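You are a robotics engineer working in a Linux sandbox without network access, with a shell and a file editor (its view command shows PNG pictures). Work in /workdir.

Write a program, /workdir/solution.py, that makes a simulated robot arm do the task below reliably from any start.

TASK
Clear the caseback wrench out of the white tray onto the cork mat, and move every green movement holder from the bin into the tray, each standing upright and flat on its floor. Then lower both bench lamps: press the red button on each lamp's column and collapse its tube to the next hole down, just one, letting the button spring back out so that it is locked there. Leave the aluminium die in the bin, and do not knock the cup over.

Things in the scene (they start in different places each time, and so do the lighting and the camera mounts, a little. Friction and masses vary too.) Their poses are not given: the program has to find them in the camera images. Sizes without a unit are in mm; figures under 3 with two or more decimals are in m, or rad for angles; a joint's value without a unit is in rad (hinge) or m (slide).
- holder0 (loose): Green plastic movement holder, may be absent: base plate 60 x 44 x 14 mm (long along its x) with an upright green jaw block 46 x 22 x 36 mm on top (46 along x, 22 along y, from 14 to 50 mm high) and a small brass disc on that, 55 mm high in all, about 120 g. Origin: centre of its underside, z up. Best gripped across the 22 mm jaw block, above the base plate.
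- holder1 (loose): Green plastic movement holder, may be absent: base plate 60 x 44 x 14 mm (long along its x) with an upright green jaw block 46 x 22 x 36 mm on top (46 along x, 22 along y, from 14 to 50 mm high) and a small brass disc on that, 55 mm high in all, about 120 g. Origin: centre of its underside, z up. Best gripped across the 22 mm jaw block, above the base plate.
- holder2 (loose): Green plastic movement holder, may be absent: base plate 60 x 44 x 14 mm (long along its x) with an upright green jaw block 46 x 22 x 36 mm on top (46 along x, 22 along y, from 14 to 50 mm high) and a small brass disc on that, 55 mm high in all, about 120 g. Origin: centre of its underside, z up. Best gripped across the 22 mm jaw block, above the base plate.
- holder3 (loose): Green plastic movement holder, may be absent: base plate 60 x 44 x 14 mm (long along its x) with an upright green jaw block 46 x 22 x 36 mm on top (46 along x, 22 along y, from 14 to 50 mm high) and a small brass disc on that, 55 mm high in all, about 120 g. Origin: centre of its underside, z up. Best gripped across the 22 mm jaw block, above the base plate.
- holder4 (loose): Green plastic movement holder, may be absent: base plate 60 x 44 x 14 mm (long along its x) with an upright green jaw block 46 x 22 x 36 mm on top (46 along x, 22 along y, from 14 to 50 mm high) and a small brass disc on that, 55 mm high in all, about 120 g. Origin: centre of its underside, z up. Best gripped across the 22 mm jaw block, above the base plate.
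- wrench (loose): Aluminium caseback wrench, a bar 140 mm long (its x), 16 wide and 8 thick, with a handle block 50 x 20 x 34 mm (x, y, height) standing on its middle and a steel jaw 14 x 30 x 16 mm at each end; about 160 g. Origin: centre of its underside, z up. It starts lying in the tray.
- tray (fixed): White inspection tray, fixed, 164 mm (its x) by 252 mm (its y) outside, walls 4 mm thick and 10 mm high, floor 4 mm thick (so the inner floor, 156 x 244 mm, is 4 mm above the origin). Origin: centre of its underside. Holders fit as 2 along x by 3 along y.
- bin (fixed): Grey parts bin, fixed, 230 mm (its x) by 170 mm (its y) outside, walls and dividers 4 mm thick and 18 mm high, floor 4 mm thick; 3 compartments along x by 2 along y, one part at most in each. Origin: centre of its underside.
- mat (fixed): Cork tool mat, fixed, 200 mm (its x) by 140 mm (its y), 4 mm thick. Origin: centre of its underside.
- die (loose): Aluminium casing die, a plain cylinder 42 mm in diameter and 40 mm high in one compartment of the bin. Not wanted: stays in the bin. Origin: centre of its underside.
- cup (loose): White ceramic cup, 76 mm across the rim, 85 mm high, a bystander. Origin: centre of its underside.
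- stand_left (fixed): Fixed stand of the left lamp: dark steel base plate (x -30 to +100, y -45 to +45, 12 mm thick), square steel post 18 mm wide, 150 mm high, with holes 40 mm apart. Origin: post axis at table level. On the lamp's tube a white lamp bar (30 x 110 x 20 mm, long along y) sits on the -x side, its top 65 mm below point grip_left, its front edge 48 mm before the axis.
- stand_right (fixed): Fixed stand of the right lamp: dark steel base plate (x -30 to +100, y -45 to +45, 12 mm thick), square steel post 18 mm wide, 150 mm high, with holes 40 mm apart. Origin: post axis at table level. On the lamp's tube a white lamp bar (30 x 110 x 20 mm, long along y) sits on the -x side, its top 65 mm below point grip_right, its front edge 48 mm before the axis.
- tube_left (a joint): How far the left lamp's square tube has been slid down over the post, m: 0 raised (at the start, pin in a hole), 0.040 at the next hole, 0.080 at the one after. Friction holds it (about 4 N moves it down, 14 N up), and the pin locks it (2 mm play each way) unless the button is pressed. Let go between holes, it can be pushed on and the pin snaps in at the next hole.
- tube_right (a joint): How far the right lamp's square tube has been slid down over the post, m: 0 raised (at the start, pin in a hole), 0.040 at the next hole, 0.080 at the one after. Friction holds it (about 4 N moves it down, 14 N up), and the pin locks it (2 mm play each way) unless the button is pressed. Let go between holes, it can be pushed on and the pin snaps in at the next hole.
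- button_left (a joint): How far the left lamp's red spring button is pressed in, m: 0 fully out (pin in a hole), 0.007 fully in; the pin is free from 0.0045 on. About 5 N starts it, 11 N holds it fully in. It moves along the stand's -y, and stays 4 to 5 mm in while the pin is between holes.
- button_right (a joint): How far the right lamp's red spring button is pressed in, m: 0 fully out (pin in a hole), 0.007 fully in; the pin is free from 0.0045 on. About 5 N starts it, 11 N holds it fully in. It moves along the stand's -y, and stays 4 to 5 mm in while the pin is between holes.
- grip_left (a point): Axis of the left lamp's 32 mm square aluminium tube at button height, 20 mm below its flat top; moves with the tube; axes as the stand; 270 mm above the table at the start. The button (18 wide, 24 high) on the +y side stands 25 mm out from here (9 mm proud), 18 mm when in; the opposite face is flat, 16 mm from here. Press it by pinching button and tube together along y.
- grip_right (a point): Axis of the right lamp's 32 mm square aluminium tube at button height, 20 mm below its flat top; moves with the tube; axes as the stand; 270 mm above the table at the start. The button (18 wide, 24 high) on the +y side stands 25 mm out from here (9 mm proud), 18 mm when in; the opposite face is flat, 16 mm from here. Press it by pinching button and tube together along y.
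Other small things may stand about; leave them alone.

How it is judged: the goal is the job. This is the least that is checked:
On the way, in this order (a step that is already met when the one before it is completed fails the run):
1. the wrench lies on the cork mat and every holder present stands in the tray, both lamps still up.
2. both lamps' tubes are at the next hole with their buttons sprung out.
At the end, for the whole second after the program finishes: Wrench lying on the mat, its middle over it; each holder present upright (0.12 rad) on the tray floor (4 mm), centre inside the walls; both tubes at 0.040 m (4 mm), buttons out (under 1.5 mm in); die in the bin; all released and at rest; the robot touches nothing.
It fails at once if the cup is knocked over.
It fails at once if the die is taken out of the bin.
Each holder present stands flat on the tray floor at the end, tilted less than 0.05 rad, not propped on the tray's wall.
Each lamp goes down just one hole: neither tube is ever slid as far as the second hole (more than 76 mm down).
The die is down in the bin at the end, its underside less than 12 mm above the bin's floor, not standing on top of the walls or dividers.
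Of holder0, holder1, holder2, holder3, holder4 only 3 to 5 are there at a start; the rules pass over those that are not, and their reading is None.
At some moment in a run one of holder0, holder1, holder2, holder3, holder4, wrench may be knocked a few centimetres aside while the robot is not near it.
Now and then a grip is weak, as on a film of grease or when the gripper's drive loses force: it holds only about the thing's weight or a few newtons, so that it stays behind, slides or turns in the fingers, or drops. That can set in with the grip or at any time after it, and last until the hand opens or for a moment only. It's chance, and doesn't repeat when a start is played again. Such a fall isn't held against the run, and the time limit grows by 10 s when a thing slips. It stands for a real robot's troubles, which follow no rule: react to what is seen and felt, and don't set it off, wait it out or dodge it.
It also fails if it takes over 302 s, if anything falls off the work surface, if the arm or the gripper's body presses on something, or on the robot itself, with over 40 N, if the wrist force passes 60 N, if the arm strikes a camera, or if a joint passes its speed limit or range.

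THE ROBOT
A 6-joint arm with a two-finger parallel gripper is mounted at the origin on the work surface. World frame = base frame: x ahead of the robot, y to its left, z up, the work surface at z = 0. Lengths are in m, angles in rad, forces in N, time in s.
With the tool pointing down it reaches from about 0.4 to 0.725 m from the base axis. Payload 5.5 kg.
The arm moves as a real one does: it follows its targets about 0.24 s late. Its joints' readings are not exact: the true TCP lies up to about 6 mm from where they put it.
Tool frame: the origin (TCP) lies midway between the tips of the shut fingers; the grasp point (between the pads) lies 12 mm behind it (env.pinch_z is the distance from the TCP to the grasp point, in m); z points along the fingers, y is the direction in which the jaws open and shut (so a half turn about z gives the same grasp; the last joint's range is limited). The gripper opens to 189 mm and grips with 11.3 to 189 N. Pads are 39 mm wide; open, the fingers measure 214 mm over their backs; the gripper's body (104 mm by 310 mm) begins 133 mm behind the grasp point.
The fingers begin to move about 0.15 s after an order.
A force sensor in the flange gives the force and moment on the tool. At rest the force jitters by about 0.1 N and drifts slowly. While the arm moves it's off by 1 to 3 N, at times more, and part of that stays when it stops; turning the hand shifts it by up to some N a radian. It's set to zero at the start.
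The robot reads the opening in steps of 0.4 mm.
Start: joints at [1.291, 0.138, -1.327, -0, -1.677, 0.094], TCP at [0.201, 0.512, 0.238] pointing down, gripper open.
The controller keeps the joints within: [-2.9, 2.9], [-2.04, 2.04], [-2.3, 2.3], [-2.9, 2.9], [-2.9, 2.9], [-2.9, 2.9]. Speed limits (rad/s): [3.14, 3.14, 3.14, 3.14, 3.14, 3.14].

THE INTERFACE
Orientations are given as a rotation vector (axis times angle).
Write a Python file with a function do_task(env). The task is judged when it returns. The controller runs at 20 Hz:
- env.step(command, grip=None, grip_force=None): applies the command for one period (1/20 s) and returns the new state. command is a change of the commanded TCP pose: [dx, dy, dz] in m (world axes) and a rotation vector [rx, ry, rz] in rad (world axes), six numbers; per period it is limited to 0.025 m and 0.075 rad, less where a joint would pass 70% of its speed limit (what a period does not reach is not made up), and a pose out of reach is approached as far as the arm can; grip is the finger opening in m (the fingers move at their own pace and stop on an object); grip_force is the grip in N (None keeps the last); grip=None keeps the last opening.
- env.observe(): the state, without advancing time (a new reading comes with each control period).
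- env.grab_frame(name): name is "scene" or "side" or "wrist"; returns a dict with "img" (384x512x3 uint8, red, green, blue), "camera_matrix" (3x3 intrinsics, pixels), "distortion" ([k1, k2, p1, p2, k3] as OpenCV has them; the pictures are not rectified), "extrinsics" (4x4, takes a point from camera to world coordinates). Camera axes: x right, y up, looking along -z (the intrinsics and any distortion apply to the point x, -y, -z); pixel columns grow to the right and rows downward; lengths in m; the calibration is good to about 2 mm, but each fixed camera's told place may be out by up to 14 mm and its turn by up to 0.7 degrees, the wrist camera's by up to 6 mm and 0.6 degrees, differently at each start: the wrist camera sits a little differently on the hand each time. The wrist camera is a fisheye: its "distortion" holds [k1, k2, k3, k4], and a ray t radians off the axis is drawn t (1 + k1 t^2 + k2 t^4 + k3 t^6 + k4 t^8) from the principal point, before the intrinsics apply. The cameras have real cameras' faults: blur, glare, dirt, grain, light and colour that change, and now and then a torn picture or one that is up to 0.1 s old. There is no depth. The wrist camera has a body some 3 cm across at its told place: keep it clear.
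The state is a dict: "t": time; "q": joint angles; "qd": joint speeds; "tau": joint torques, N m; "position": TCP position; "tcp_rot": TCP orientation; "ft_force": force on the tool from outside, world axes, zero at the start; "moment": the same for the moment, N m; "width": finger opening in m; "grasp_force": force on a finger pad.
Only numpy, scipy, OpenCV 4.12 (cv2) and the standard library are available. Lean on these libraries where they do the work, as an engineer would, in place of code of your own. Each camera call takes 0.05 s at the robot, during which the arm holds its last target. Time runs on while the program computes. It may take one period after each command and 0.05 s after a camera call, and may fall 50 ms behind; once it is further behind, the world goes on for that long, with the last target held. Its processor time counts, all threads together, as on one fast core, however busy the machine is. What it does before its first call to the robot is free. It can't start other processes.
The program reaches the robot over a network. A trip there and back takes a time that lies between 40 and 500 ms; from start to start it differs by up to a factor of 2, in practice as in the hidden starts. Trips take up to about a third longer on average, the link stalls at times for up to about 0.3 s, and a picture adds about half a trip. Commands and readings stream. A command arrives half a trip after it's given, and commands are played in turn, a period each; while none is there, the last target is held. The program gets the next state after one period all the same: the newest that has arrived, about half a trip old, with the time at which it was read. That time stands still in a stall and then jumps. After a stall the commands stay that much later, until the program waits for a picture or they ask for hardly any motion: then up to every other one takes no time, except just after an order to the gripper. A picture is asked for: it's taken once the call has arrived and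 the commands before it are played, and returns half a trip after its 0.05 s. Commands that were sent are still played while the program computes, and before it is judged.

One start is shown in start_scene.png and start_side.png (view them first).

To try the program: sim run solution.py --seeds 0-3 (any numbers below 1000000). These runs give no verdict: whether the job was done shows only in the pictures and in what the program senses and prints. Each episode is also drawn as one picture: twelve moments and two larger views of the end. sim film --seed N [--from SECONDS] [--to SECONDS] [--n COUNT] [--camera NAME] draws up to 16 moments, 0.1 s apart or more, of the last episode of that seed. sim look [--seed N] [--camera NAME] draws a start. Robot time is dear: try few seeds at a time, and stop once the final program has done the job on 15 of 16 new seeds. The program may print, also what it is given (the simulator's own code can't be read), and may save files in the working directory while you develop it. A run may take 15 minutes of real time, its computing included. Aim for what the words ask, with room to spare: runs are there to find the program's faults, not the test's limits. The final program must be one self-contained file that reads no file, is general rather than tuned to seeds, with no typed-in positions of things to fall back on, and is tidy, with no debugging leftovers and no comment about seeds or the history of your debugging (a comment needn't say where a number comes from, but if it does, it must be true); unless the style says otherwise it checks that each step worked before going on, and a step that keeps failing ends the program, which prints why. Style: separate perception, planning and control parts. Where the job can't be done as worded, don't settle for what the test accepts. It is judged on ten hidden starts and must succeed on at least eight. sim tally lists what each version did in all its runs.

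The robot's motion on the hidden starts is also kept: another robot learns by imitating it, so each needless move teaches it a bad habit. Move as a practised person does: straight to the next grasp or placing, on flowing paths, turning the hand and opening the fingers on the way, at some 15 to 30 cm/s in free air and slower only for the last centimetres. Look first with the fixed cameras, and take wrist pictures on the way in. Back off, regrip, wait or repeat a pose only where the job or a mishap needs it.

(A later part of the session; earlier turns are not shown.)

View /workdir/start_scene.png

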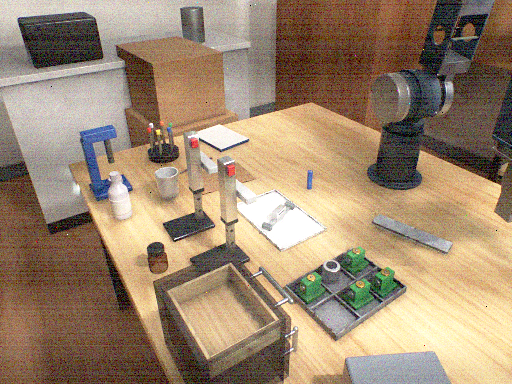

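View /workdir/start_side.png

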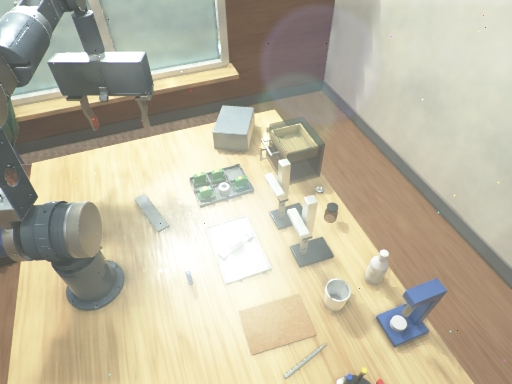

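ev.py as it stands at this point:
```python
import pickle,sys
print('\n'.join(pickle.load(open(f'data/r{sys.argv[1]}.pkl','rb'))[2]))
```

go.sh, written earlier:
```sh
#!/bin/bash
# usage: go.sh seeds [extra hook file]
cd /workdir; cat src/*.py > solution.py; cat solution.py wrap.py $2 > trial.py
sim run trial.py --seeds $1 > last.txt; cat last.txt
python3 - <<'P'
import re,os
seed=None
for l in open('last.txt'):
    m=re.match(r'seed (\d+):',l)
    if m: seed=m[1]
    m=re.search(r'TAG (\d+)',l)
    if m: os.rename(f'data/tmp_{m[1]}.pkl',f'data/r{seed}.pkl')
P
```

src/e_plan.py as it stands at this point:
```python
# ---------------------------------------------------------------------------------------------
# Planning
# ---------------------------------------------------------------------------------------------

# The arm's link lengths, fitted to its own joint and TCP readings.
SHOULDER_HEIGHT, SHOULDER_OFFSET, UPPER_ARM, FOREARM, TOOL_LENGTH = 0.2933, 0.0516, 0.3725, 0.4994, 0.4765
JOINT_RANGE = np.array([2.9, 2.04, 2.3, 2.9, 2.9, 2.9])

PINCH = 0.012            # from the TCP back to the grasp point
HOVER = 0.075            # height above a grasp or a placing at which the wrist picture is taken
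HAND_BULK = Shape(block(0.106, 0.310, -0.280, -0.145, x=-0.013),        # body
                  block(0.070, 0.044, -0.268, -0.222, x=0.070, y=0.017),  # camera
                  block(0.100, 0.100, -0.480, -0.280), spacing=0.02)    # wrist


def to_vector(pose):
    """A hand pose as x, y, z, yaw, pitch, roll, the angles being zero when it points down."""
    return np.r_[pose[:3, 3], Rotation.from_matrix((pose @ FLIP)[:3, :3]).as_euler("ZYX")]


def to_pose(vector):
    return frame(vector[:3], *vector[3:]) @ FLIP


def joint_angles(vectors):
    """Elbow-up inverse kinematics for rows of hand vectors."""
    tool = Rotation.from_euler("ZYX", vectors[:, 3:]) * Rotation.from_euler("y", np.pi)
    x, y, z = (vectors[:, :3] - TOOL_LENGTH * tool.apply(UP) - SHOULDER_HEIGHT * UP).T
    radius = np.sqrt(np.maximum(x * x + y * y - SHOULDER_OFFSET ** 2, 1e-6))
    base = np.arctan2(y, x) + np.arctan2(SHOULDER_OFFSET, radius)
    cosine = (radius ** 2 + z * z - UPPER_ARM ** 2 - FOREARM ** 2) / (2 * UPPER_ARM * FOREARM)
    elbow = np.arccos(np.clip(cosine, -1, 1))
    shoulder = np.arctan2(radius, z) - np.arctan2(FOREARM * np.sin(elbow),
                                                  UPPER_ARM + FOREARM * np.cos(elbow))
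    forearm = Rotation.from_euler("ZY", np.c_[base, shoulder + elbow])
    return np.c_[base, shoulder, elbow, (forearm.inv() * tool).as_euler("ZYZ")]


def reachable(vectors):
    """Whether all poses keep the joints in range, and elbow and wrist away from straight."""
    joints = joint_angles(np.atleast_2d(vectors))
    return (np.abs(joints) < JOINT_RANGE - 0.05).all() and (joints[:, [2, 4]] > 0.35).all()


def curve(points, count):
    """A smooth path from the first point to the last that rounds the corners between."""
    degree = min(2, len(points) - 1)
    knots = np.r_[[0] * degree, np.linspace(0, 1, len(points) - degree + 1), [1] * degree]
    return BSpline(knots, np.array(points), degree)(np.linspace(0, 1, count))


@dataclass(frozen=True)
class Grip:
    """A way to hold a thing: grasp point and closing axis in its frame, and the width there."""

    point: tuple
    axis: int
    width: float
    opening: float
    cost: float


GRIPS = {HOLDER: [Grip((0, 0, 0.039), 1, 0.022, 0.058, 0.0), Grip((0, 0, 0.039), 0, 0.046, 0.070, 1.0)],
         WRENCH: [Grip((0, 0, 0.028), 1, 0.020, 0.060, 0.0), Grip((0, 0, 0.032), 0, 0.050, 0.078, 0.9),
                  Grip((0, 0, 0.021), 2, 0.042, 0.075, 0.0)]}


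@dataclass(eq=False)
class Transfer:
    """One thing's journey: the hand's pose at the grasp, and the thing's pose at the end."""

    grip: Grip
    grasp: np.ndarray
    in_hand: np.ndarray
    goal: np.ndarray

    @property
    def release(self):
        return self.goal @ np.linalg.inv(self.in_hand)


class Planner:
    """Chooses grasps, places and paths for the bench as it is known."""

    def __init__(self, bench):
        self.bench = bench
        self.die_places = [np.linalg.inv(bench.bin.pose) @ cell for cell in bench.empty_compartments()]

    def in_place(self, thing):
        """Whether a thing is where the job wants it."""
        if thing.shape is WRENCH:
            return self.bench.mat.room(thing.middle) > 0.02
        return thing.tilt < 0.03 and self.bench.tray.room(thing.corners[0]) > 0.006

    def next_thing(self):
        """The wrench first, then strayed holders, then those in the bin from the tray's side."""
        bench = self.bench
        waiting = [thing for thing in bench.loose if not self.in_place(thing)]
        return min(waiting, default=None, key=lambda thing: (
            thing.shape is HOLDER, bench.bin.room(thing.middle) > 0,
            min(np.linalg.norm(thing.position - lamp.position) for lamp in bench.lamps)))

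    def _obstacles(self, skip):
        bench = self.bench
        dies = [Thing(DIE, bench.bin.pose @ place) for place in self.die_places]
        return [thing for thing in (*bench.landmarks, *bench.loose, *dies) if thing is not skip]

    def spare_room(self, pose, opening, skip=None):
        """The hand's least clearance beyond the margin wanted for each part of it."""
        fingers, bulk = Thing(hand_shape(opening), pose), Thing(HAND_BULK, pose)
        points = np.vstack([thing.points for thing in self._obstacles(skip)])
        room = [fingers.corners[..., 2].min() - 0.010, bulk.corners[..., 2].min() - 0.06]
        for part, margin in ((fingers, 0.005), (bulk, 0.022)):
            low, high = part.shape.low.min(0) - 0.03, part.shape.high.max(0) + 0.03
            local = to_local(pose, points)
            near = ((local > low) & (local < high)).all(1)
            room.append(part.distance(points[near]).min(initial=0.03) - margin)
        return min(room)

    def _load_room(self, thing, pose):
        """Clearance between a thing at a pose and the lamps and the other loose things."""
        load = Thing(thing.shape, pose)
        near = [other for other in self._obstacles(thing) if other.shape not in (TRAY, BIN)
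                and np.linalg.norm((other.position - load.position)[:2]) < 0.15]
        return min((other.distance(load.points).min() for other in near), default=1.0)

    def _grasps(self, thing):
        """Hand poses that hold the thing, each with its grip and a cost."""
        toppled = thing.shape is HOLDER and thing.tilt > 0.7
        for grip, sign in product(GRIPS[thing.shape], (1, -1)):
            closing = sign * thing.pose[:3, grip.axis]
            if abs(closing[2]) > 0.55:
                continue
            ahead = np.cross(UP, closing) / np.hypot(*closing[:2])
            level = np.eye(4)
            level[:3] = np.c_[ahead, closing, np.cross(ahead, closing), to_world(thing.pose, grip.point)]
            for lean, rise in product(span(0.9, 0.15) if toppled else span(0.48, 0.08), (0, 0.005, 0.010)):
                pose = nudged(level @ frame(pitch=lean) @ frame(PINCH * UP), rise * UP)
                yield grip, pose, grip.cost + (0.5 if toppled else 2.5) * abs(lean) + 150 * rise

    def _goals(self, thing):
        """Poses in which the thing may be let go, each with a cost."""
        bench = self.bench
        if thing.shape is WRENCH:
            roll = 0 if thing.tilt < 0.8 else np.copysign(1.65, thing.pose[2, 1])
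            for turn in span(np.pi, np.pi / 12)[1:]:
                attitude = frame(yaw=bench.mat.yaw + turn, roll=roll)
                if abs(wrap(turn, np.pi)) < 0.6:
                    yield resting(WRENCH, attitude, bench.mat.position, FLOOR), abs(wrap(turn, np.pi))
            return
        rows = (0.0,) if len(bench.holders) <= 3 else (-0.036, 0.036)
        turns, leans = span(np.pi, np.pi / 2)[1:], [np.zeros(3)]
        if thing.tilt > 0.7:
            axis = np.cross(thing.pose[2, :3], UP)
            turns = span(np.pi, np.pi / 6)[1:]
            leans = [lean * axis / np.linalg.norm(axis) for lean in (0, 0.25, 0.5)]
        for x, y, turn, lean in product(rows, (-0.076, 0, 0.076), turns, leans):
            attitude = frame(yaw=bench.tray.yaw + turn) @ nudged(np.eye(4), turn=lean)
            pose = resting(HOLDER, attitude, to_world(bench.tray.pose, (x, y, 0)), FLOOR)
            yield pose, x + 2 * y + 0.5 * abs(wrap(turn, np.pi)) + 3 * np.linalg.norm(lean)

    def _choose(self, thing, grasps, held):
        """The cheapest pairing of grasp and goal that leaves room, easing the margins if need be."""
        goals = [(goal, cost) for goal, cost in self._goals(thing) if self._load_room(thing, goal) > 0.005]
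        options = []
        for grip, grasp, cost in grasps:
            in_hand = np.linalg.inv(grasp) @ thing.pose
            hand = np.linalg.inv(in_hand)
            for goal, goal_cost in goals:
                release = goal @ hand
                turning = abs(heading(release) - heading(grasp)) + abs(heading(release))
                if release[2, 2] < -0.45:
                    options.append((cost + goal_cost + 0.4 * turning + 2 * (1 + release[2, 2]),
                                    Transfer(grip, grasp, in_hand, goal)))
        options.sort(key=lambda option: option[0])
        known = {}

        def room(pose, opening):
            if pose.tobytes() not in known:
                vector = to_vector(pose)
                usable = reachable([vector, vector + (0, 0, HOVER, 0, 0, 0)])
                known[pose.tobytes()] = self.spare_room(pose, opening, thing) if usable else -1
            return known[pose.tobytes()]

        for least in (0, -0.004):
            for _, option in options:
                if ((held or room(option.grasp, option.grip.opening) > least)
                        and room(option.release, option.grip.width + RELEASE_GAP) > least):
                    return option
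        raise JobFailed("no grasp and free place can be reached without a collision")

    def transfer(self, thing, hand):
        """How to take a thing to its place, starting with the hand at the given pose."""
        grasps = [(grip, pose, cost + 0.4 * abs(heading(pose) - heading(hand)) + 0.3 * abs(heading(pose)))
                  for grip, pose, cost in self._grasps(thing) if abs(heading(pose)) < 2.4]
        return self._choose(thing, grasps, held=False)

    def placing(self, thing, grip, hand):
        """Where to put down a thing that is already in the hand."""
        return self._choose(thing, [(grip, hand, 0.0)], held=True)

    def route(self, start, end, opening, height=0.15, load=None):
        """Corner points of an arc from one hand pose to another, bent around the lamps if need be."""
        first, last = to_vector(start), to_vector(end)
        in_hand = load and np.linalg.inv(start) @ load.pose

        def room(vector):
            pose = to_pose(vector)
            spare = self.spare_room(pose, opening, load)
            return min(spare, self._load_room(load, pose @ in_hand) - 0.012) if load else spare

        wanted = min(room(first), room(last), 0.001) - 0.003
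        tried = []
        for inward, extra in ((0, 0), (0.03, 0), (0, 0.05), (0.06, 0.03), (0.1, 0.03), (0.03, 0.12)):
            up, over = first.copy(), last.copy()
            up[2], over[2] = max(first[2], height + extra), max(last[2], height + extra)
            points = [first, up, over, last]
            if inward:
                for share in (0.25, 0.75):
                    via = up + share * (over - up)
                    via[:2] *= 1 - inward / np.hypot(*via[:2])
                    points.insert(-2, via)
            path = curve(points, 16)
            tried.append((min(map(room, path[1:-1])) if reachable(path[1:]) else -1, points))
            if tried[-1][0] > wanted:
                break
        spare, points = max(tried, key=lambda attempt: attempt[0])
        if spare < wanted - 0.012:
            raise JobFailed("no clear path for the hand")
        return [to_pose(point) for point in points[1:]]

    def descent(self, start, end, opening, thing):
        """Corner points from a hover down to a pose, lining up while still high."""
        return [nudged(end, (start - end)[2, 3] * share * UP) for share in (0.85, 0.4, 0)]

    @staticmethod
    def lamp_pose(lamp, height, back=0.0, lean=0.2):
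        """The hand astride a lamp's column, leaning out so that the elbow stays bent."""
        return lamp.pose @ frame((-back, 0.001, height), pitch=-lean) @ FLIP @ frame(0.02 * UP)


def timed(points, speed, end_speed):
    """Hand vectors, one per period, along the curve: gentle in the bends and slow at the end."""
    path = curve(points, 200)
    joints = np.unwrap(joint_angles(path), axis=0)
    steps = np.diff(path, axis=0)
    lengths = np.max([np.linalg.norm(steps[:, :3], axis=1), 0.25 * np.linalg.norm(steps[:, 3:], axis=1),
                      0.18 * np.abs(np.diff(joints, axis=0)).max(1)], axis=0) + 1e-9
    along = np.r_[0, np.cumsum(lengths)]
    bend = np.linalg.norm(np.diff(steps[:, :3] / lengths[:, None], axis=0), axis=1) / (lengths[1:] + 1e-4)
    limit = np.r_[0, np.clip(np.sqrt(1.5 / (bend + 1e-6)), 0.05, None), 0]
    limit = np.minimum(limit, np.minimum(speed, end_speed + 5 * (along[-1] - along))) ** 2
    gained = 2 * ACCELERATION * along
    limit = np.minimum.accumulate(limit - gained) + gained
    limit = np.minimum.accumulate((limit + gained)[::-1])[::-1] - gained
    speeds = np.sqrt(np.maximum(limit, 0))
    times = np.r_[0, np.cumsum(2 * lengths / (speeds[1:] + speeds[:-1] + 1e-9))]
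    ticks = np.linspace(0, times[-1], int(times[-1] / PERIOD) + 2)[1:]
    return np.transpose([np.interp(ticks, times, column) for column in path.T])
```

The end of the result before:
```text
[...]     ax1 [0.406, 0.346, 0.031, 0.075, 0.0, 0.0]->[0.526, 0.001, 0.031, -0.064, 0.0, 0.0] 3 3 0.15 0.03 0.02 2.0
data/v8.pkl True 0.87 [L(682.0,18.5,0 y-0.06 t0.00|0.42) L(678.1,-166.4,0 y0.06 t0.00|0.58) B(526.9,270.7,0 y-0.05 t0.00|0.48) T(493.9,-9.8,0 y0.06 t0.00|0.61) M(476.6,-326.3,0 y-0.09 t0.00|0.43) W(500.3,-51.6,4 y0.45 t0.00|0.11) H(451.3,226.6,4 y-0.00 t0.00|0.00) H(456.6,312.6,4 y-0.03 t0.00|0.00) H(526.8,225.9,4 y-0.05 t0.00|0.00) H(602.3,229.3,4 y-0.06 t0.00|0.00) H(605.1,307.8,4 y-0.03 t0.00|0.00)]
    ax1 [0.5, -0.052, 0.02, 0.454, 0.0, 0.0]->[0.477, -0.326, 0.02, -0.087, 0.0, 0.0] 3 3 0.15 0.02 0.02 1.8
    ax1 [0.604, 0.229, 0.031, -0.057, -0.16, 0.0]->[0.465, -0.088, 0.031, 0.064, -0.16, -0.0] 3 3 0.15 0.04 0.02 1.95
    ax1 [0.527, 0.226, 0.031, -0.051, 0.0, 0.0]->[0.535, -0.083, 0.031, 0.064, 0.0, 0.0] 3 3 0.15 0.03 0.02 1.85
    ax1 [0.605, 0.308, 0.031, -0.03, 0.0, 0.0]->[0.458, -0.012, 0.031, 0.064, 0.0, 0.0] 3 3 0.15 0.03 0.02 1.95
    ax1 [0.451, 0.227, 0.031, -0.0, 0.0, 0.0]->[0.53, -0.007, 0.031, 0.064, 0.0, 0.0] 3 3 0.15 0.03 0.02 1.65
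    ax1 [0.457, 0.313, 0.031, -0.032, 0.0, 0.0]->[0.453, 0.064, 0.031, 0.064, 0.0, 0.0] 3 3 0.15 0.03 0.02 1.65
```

```bash
cd /workdir; sed -i 's/0.050, 0.078, 0.9)/0.050, 0.078, 1.4)/' src/e_plan.py; time ./go.sh 6-7; python3 ev.py 6
```

```text
seed 6: ran (73.65 s, 2.11 s of it while the program computed)
  peaks (forces smoothed over 0.04 s; joint_speed as a share of its limit): {'wrist_N': 27.47, 'joint_speed': 0.24}
  printed:
    refine True
    True
    True
    refine True
    True
    True
    [np.float64(0.04), np.float64(0.036000000000000004)] [] None
    DONE
    TAG 10517291 holders 4 picks 7 searches 2 halts 0
seed 7: ran (69.28 s, 1.02 s of it while the program computed)
  peaks (forces smoothed over 0.04 s; joint_speed as a share of its limit): {'wrist_N': 24.06, 'joint_speed': 0.24}
  printed:
    refine True
    True
    True
    refine True
    True
    True
    [np.float64(0.038), np.float64(0.036000000000000004)] [] None
    DONE
    TAG 10402918 holders 4 picks 6 searches 1 halts 0
seed 6 drawn, picture: /workdir/pics/film_12_6.png
seed 7 drawn, picture: /workdir/pics/film_12_7.png
2 run
start [L(684.2,77.2,0 y0.13 t0.00|0.40) L(681.4,-172.9,0 y-0.04 t0.00|0.52) B(539.6,296.1,0 y-0.06 t0.00|0.53) T(506.8,-33.7,0 y-0.04 t0.00|0.61) M(521.1,-324.3,0 y0.10 t0.00|0.45) W(505.9,-77.9,4 y0.57 t0.00|0.24) H(466.1,341.5,4 y-0.03 t0.00|0.00) H(537.5,262.5,4 y0.01 t0.00|0.00) H(541.8,335.8,4 y-0.04 t0.00|0.00) H(611.5,258.4,4 y0.02 t0.00|0.00)]
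1.40 f2 Planner.transfer [W(505.9,-77.9,4 y0.57 t0.00|0.24) ] => ax1 [0.507, -0.077, 0.02, 0.573, -0.16, 0.0]->[0.523, -0.324, 0.02, 0.103, -0.16, -0.0]  cpu0.03
1.40 f2 Planner.route [  0.0600 0.2100] => [  ]  cpu0.01
4.83 f3 Bench.anchor [] => True  cpu0.06
4.88 f3 Bench.sight_wrench [[]] => W(492.8,-85.9,4 y0.58 t0.00|0.44)  cpu0.01
4.88 f3 Bench.sight_holder [H(453.5,338.4,4 y-0.03 t0.00|0.00) []] => H(452.2,337.7,4 y-0.06 t0.00|0.90)  cpu0.01
4.88 f3 Bench.sight_holder [H(526.1,259.8,4 y0.01 t0.00|0.00) []] => H(524.9,260.6,4 y-0.01 t0.00|0.90)  cpu0.01
4.88 f3 Bench.sight_holder [H(529.5,333.9,4 y-0.04 t0.00|0.00) []] => H(528.7,331.5,4 y-0.03 t0.00|0.89)  cpu0.01
4.88 f3 Bench.sight_holder [H(600.3,256.9,4 y0.02 t0.00|0.00) []] => H(600.2,255.4,4 y0.05 t0.00|0.91)  cpu0.01
4.88 f3 Planner.transfer [W(492.8,-85.9,4 y0.58 t0.00|0.24) ] => ax1 [0.494, -0.085, 0.02, 0.577, -0.08, -0.0]->[0.518, -0.33, 0.02, 0.103, -0.08, -0.0]  cpu0.02
6.08 f3 Arm.approach [[  ]] => True  cpu0.02
6.68 f3 Arm.grasp [0.0200 18.0000] => True  cpu0.01
6.68 f3 Job.pick [W(498.6,-83.2,4 y0.57 t0.00|0.24) ] => ax1 [0.494, -0.085, 0.02, 0.577, -0.08, -0.0]->[0.518, -0.33, 0.02, 0.103, -0.08, -0.0]  cpu0.09
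6.68 f3 Planner.route [  0.0200] => [  ]  cpu0.01
9.01 f4 Bench.refine [M(516.9,-329.8,0 y0.10 t0.00|0.45)  0.0240] => True [M(513.0,-330.9,0 y0.14 t0.00|0.45)  0.0240] cpu0.02
9.01 f4 Planner.placing [W(516.9,-329.8,79 y0.10 t0.00|0.24) Grip(point=(0, 0, 0.028), axis=1, width=0.02, opening=0.06, cost=0.0) ] => ax1 [0.518, -0.33, 0.095, 0.103, -0.08, -0.0]->[0.514, -0.331, 0.02, 0.137, -0.08, -0.0]  cpu0.00
9.93 f4 Arm.approach [[  ]] => True  cpu0.01
10.63 f4 Job.place [W(492.8,-85.9,4 y0.58 t0.00|0.24) ax1 [0.494, -0.085, 0.02, 0.577, -0.08, -0.0]->[0.518, -0.33, 0.02, 0.103, -0.08, -0.0]] => None  cpu0.10
10.63 f4 Planner.transfer [H(600.3,256.9,4 y0.02 t0.00|0.00) ] => ax1 [0.605, 0.257, 0.032, 0.024, -0.4, -0.0]->[0.54, -0.115, 0.032, -0.017, -0.4, 0.0]  cpu0.06
10.68 f4 Planner.route [  0.0420 0.1500] => [  ]  cpu0.01
14.19 f5 Bench.sight_wrench [[]] => None  cpu0.00
14.19 f5 Bench.sight_holder [H(453.5,338.4,4 y-0.03 t0.00|0.00) []] => None  cpu0.01
14.19 f5 Bench.sight_holder [H(526.1,259.8,4 y0.01 t0.00|0.00) []] => None  cpu0.00
14.19 f5 Bench.sight_holder [H(529.5,333.9,4 y-0.04 t0.00|0.00) []] => None  cpu0.00
14.19 f5 Bench.sight_holder [H(600.3,256.9,4 y0.02 t0.00|0.00) []] => H(601.1,253.7,4 y0.01 t0.00|0.88)  cpu0.01
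14.25 f5 Planner.transfer [H(601.1,253.7,4 y0.01 t0.00|0.00) ] => ax1 [0.605, 0.254, 0.032, 0.008, -0.32, -0.0]->[0.539, -0.115, 0.032, -0.017, -0.32, 0.0]  cpu0.04
15.04 f5 Arm.approach [[  ]] => True  cpu0.02
15.83 f5 Arm.grasp [0.0220 18.0000] => True  cpu0.01
15.83 f5 Job.pick [H(600.3,256.9,4 y0.02 t0.00|0.00) None] => ax1 [0.605, 0.254, 0.032, 0.008, -0.32, -0.0]->[0.539, -0.115, 0.032, -0.017, -0.32, 0.0]  cpu0.22
15.83 f5 Planner.route [  0.0220] => [  ]  cpu0.01
18.63 f6 Bench.refine [T(500.9,-38.7,0 y-0.02 t0.00|0.61)  0.0060] => True [T(500.6,-44.3,0 y-0.03 t0.00|0.61)  0.0060] cpu0.02
18.63 f6 Bench.sight_wrench [[]] => None  cpu0.00
18.63 f6 Planner.placing [H(535.6,-115.3,79 y-0.02 t0.00|0.00) Grip(point=(0, 0, 0.039), axis=1, width=0.022, opening=0.058, cost=0.0) ] => ax1 [0.539, -0.115, 0.107, -0.017, -0.32, 0.0]->[0.538, -0.121, 0.032, -0.025, -0.32, -0.0]  cpu0.00
19.52 f6 Arm.approach [[  ]] => True  cpu0.01
20.38 f6 Job.place [H(601.1,253.7,4 y0.01 t0.00|0.00) ax1 [0.605, 0.254, 0.032, 0.008, -0.32, -0.0]->[0.539, -0.115, 0.032, -0.017, -0.32, 0.0]] => None  cpu0.09
20.38 f6 Planner.transfer [H(526.1,259.8,4 y0.01 t0.00|0.00) ] => ax1 [0.526, 0.26, 0.031, 0.014, 0.0, 0.0]->[0.463, -0.119, 0.031, -0.025, 0.0, 0.0]  cpu0.04
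20.38 f6 Planner.route [  0.0440 0.1500] => [  ]  cpu0.01
23.10 f7 Bench.sight_wrench [[]] => W(521.1,-319.2,4 y0.16 t0.00|0.29)  cpu0.02
23.10 f7 Bench.sight_holder [H(453.5,338.4,4 y-0.03 t0.00|0.00) []] => None  cpu0.01
23.10 f7 Bench.sight_holder [H(526.1,259.8,4 y0.01 t0.00|0.00) []] => H(526.4,259.0,4 y0.01 t0.00|0.70)  cpu0.01
23.10 f7 Bench.sight_holder [H(529.5,333.9,4 y-0.04 t0.00|0.00) []] => H(529.3,333.1,4 y-0.09 t0.00|0.68)  cpu0.01
23.15 f7 Bench.sight_holder [H(534.6,-121.2,4 y-0.03 t0.00|0.00) []] => H(542.6,-81.2,4 y-0.13 t0.00|0.75)  cpu0.01
24.38 f10 Bench.search [H(534.6,-121.2,4 y-0.03 t0.00|0.00) [  ]] => None [H(543.4,-78.9,4 y-0.12 t0.00|0.67) [  ]] cpu0.57
24.38 f10 Planner.transfer [H(526.4,259.0,4 y0.01 t0.00|0.00) ] => ax1 [0.526, 0.259, 0.031, 0.008, 0.0, 0.0]->[0.463, -0.119, 0.031, -0.025, 0.0, 0.0]  cpu0.04
25.18 f10 Arm.approach [[  ]] => True  cpu0.02
25.77 f10 Arm.grasp [0.0220 18.0000] => True  cpu0.01
25.77 f10 Job.pick [H(526.1,259.8,4 y0.01 t0.00|0.00) None] => ax1 [0.526, 0.259, 0.031, 0.008, 0.0, 0.0]->[0.463, -0.119, 0.031, -0.025, 0.0, 0.0]  cpu0.82
25.77 f10 Planner.route [  0.0220] => [  ]  cpu0.01
28.45 f11 Bench.refine [T(500.6,-44.3,0 y-0.03 t0.00|0.61)  0.0060] => True [T(500.1,-41.3,0 y-0.01 t0.00|0.61)  0.0060] cpu0.02
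28.45 f11 Bench.sight_wrench [[]] => W(518.4,-327.6,4 y0.13 t0.00|0.46)  cpu0.01
28.45 f11 Bench.sight_holder [H(543.4,-78.9,4 y-0.12 t0.00|0.67) []] => H(540.9,-76.8,4 y-0.13 t0.00|0.68)  cpu0.01
28.45 f11 Planner.placing [H(462.7,-119.4,79 y-0.03 t0.00|0.00) Grip(point=(0, 0, 0.039), axis=1, width=0.022, opening=0.058, cost=0.0) ] => ax1 [0.463, -0.119, 0.106, -0.025, 0.0, 0.0]->[0.463, -0.117, 0.031, -0.012, 0.0, 0.0]  cpu0.01
29.37 f11 Arm.approach [[  ]] => True  cpu0.01
30.01 f11 Job.place [H(526.4,259.0,4 y0.01 t0.00|0.00) ax1 [0.526, 0.259, 0.031, 0.008, 0.0, 0.0]->[0.463, -0.119, 0.031, -0.025, 0.0, 0.0]] => None  cpu0.13
30.01 f11 Planner.transfer [H(543.4,-78.9,4 y-0.12 t0.00|0.67) ] => ax1 [0.543, -0.079, 0.031, -0.124, 0.0, 0.0]->[0.464, -0.041, 0.031, -0.012, 0.0, 0.0]  cpu0.03
30.01 f11 Planner.route [  0.0440 0.1500] => [  ]  cpu0.01
31.86 f12 Bench.sight_wrench [[]] => W(517.7,-328.4,4 y0.12 t0.00|0.44)  cpu0.03
31.86 f12 Bench.sight_holder [H(453.5,338.4,4 y-0.03 t0.00|0.00) []] => None  cpu0.01
31.86 f12 Bench.sight_holder [H(463.2,-116.8,4 y-0.01 t0.00|0.00) []] => None  cpu0.01
31.86 f12 Bench.sight_holder [H(529.5,333.9,4 y-0.04 t0.00|0.00) []] => None  cpu0.00
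31.86 f12 Bench.sight_holder [H(543.4,-78.9,4 y-0.12 t0.00|0.67) []] => H(539.6,-77.5,4 y-0.12 t0.00|0.50)  cpu0.01
31.86 f12 Job.pick [H(543.4,-78.9,4 y-0.12 t0.00|0.67) None] => None  cpu0.12
31.90 f12 Planner.transfer [H(529.5,333.9,4 y-0.04 t0.00|0.00) ] => ax1 [0.529, 0.334, 0.031, -0.044, 0.0, 0.0]->[0.464, -0.041, 0.031, -0.012, 0.0, 0.0]  cpu0.03
31.90 f12 Planner.route [  0.0580 0.1500] => [  ]  cpu0.01
34.51 f13 Bench.sight_wrench [[]] => W(521.8,-328.0,4 y0.15 t0.00|0.30)  cpu0.03
34.51 f13 Bench.sight_holder [H(453.5,338.4,4 y-0.03 t0.00|0.00) []] => None  cpu0.01
34.51 f13 Bench.sight_holder [H(463.2,-116.8,4 y-0.01 t0.00|0.00) []] => H(462.9,-118.3,4 y-0.04 t0.00|0.78)  cpu0.01
34.56 f13 Bench.sight_holder [H(529.5,333.9,4 y-0.04 t0.00|0.00) []] => H(530.8,331.8,4 y-0.06 t0.00|0.68)  cpu0.01
34.56 f13 Bench.sight_holder [H(539.6,-77.5,4 y-0.12 t0.00|0.67) []] => H(543.0,-81.8,4 y-0.11 t0.00|0.76)  cpu0.01
34.56 f13 Planner.transfer [H(530.8,331.8,4 y-0.06 t0.00|0.00) ] => ax1 [0.531, 0.332, 0.031, -0.057, 0.0, 0.0]->[0.464, -0.041, 0.031, -0.012, 0.0, 0.0]  cpu0.03
35.35 f13 Arm.approach [[  ]] => True  cpu0.01
35.94 f13 Arm.grasp [0.0220 18.0000] => True  cpu0.01
35.94 f13 Job.pick [H(529.5,333.9,4 y-0.04 t0.00|0.00) None] => ax1 [0.531, 0.332, 0.031, -0.057, 0.0, 0.0]->[0.464, -0.041, 0.031, -0.012, 0.0, 0.0]  cpu0.20
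35.94 f13 Planner.route [  0.0220] => [  ]  cpu0.02
38.75 f14 Bench.refine [T(500.1,-41.3,0 y-0.01 t0.00|0.61)  0.0060] => True [T(501.5,-39.9,0 y-0.03 t0.00|0.61)  0.0060] cpu0.02
38.75 f14 Bench.sight_wrench [[]] => W(518.6,-327.3,4 y0.14 t0.00|0.51)  cpu0.01
38.75 f14 Bench.sight_holder [H(463.2,-116.8,4 y-0.01 t0.00|0.00) []] => H(463.9,-115.8,4 y0.01 t0.00|0.61)  cpu0.01
38.75 f14 Bench.sight_holder [H(539.6,-77.5,4 y-0.12 t0.00|0.67) []] => H(541.6,-77.5,4 y-0.11 t0.00|0.67)  cpu0.01
38.75 f14 Planner.placing [H(464.1,-40.8,79 y-0.01 t0.00|0.00) Grip(point=(0, 0, 0.039), axis=1, width=0.022, opening=0.058, cost=0.0) ] => ax1 [0.464, -0.041, 0.106, -0.012, 0.0, 0.0]->[0.466, -0.039, 0.031, -0.028, 0.0, 0.0]  cpu0.01
39.70 f14 Arm.approach [[  ]] => True  cpu0.01
40.35 f14 Job.place [H(530.8,331.8,4 y-0.06 t0.00|0.00) ax1 [0.531, 0.332, 0.031, -0.057, 0.0, 0.0]->[0.464, -0.041, 0.031, -0.012, 0.0, 0.0]] => None  cpu0.14
40.35 f14 Planner.transfer [H(453.5,338.4,4 y-0.03 t0.00|0.00) ] => ax1 [0.453, 0.338, 0.031, -0.033, 0.0, 0.0]->[0.468, 0.037, 0.031, -0.028, 0.0, 0.0]  cpu0.02
40.35 f14 Planner.route [  0.0440 0.1500] => [  ]  cpu0.01
43.02 f15 Bench.sight_wrench [[]] => W(521.4,-327.3,4 y0.14 t0.00|0.32)  cpu0.02
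43.02 f15 Bench.sight_holder [H(453.5,338.4,4 y-0.03 t0.00|0.00) []] => H(454.9,338.9,4 y-0.05 t0.00|0.66)  cpu0.01
43.02 f15 Bench.sight_holder [H(463.2,-116.8,4 y-0.01 t0.00|0.00) []] => H(467.1,-115.0,4 y-0.10 t0.00|0.72)  cpu0.01
43.02 f15 Bench.sight_holder [H(465.5,-38.9,4 y-0.03 t0.00|0.00) []] => H(468.3,-41.5,4 y-0.04 t0.00|0.78)  cpu0.01
43.09 f15 Bench.sight_holder [H(539.6,-77.5,4 y-0.12 t0.00|0.67) []] => H(542.8,-80.5,4 y-0.09 t0.00|0.75)  cpu0.01
43.09 f15 Planner.transfer [H(454.9,338.9,4 y-0.05 t0.00|0.00) ] => ax1 [0.455, 0.339, 0.031, -0.053, 0.0, 0.0]->[0.468, 0.037, 0.031, -0.028, 0.0, 0.0]  cpu0.04
43.88 f15 Arm.approach [[  ]] => True  cpu0.02
44.63 f15 Arm.grasp [0.0220 18.0000] => True  cpu0.01
44.63 f15 Job.pick [H(453.5,338.4,4 y-0.03 t0.00|0.00) None] => ax1 [0.455, 0.339, 0.031, -0.053, 0.0, 0.0]->[0.468, 0.037, 0.031, -0.028, 0.0, 0.0]  cpu0.21
44.63 f15 Planner.route [  0.0220] => [  ]  cpu0.01
47.25 f18 Bench.search [H(453.7,330.0,41 y-0.05 t0.00|0.00) [  ]] => None [H(452.1,335.2,4 y-0.03 t0.00|0.71) [  ]] cpu0.38
47.25 f18 Job.place [H(454.9,338.9,4 y-0.05 t0.00|0.00) ax1 [0.455, 0.339, 0.031, -0.053, 0.0, 0.0]->[0.468, 0.037, 0.031, -0.028, 0.0, 0.0]] => None  cpu0.44
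47.25 f18 Planner.transfer [H(452.1,335.2,4 y-0.03 t0.00|0.71) ] => ax1 [0.452, 0.335, 0.031, -0.029, 0.0, 0.0]->[0.468, 0.037, 0.031, -0.028, 0.0, 0.0]  cpu0.02
47.25 f18 Planner.route [  0.0580 0.1500] => [  ]  cpu0.01
48.83 f19 Bench.sight_wrench [[]] => W(520.7,-321.0,4 y0.24 t0.00|0.30)  cpu0.02
48.83 f19 Bench.sight_holder [H(452.1,335.2,4 y-0.03 t0.00|0.71) []] => H(452.6,334.7,4 y-0.07 t0.00|0.67)  cpu0.01
48.83 f19 Bench.sight_holder [H(463.2,-116.8,4 y-0.01 t0.00|0.00) []] => H(467.0,-114.0,4 y-0.09 t0.00|0.75)  cpu0.01
48.83 f19 Bench.sight_holder [H(465.5,-38.9,4 y-0.03 t0.00|0.00) []] => H(468.6,-41.6,4 y-0.05 t0.00|0.80)  cpu0.01
48.83 f19 Bench.sight_holder [H(539.6,-77.5,4 y-0.12 t0.00|0.67) []] => H(543.2,-80.4,4 y-0.09 t0.00|0.76)  cpu0.01
48.87 f19 Planner.transfer [H(452.6,334.7,4 y-0.07 t0.00|0.71) ] => ax1 [0.453, 0.335, 0.031, -0.069, 0.0, 0.0]->[0.468, 0.037, 0.031, -0.028, 0.0, 0.0]  cpu0.02
49.68 f19 Arm.approach [[  ]] => True  cpu0.02
50.25 f19 Arm.grasp [0.0220 18.0000] => True  cpu0.01
50.25 f19 Job.pick [H(452.1,335.2,4 y-0.03 t0.00|0.71) None] => ax1 [0.453, 0.335, 0.031, -0.069, 0.0, 0.0]->[0.468, 0.037, 0.031, -0.028, 0.0, 0.0]  cpu0.16
50.25 f19 Planner.route [  0.0220] => [  ]  cpu0.02
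52.67 f20 Bench.refine [T(501.5,-39.9,0 y-0.03 t0.00|0.61)  0.0060] => True [T(501.8,-41.9,0 y-0.03 t0.00|0.61)  0.0060] cpu0.02
52.67 f20 Bench.sight_wrench [[]] => W(519.0,-324.9,4 y0.13 t0.00|0.45)  cpu0.02
52.67 f20 Bench.sight_holder [H(463.2,-116.8,4 y-0.01 t0.00|0.00) []] => H(464.7,-117.8,4 y-0.00 t0.00|0.62)  cpu0.02
52.72 f20 Bench.sight_holder [H(465.5,-38.9,4 y-0.03 t0.00|0.00) []] => H(464.9,-38.8,4 y-0.05 t0.00|0.57)  cpu0.02
52.72 f20 Bench.sight_holder [H(539.6,-77.5,4 y-0.12 t0.00|0.67) []] => H(541.2,-79.4,4 y-0.11 t0.00|0.69)  cpu0.01
52.72 f20 Planner.placing [H(467.7,37.1,79 y-0.03 t0.00|0.71) Grip(point=(0, 0, 0.039), axis=1, width=0.022, opening=0.058, cost=0.0) ] => ax1 [0.468, 0.037, 0.106, -0.028, 0.0, 0.0]->[0.468, 0.035, 0.031, -0.031, 0.0, 0.0]  cpu0.01
53.62 f20 Arm.approach [[  ]] => True  cpu0.02
54.27 f20 Job.place [H(452.6,334.7,4 y-0.07 t0.00|0.71) ax1 [0.453, 0.335, 0.031, -0.069, 0.0, 0.0]->[0.468, 0.037, 0.031, -0.028, 0.0, 0.0]] => None  cpu0.18
54.27 f20 Planner.route [  0.0440 0.2000] => [  ]  cpu0.01
56.12 f21 Bench.sight_wrench [[]] => W(518.7,-326.0,4 y0.14 t0.00|0.40)  cpu0.02
56.12 f21 Bench.sight_holder [H(468.2,35.2,4 y-0.03 t0.00|0.71) []] => H(467.6,36.0,4 y-0.01 t0.00|0.45)  cpu0.01
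56.12 f21 Bench.sight_holder [H(463.2,-116.8,4 y-0.01 t0.00|0.00) []] => H(462.4,-118.1,4 y0.05 t0.00|0.66)  cpu0.01
56.12 f21 Bench.sight_holder [H(465.5,-38.9,4 y-0.03 t0.00|0.00) []] => None  cpu0.00
56.12 f21 Bench.sight_holder [H(539.6,-77.5,4 y-0.12 t0.00|0.67) []] => H(540.6,-79.1,4 y-0.14 t0.00|0.74)  cpu0.01
56.12 f21 Bench.refine [L(675.3,76.4,0 y0.14 t0.00|0.40) ] => True [L(674.8,75.5,0 y0.15 t0.00|0.40) ] cpu0.01
57.40 f21 Arm.approach [[ ]] => True  cpu0.02
58.89 f22 Arm.grasp [0.0340 20] => True  cpu0.01
60.72 f22 Arm.slide [0.0400 ] => True  cpu0.05
62.39 f23 Job.lower_lamp [L(675.3,76.4,0 y0.14 t0.00|0.40)] => None  cpu0.21
62.39 f23 Planner.route [  0.0800 0.3200] => [  ]  cpu0.01
64.58 f24 Bench.refine [L(673.2,-178.3,0 y-0.02 t0.00|0.52) ] => True [L(669.8,-176.6,0 y-0.03 t0.00|0.52) ] cpu0.02
65.38 f24 Arm.approach [[ ]] => True  cpu0.01
66.97 f25 Arm.grasp [0.0340 20] => True  cpu0.01
68.82 f25 Arm.slide [0.0400 ] => True  cpu0.04
70.46 f26 Job.lower_lamp [L(673.2,-178.3,0 y-0.02 t0.00|0.52)] => None  cpu0.15
72.13 f28 Bench.lamp_drop [L(674.8,75.5,0 y0.15 t0.00|0.40) [ ]] => 0.0400  cpu0.04
72.13 f28 Bench.lamp_drop [L(669.8,-176.6,0 y-0.03 t0.00|0.52) [ ]] => 0.0360  cpu0.01
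72.18 f28 Bench.sight_wrench [[ ]] => W(521.8,-329.5,4 y0.13 t0.00|0.39)  cpu0.02
72.18 f28 Bench.sight_holder [H(468.2,35.2,4 y-0.03 t0.00|0.71) [ ]] => H(470.7,33.6,4 y-0.02 t0.00|0.62)  cpu0.02
72.18 f28 Bench.sight_holder [H(463.2,-116.8,4 y-0.01 t0.00|0.00) [ ]] => H(468.5,-113.7,4 y-0.05 t0.00|0.66)  cpu0.01
72.18 f28 Bench.sight_holder [H(465.5,-38.9,4 y-0.03 t0.00|0.00) [ ]] => H(469.1,-36.1,4 y-0.12 t0.00|0.64)  cpu0.02
72.18 f28 Bench.sight_holder [H(539.6,-77.5,4 y-0.12 t0.00|0.67) [ ]] => H(544.1,-72.9,4 y-0.10 t0.00|0.67)  cpu0.01
end [L(674.8,75.5,0 y0.15 t0.00|0.40) L(669.8,-176.6,0 y-0.03 t0.00|0.52) B(527.3,293.8,0 y-0.05 t0.00|0.53) T(501.8,-41.9,0 y-0.03 t0.00|0.61) M(513.0,-330.9,0 y0.14 t0.00|0.45) W(513.0,-330.9,4 y0.14 t0.00|0.24) H(468.2,35.2,4 y-0.03 t0.00|0.71) H(463.2,-116.8,4 y-0.01 t0.00|0.00) H(465.5,-38.9,4 y-0.03 t0.00|0.00) H(539.6,-77.5,4 y-0.12 t0.00|0.67)]

real	1m17.081s
user	0m0.071s
sys	0m0.010s
```

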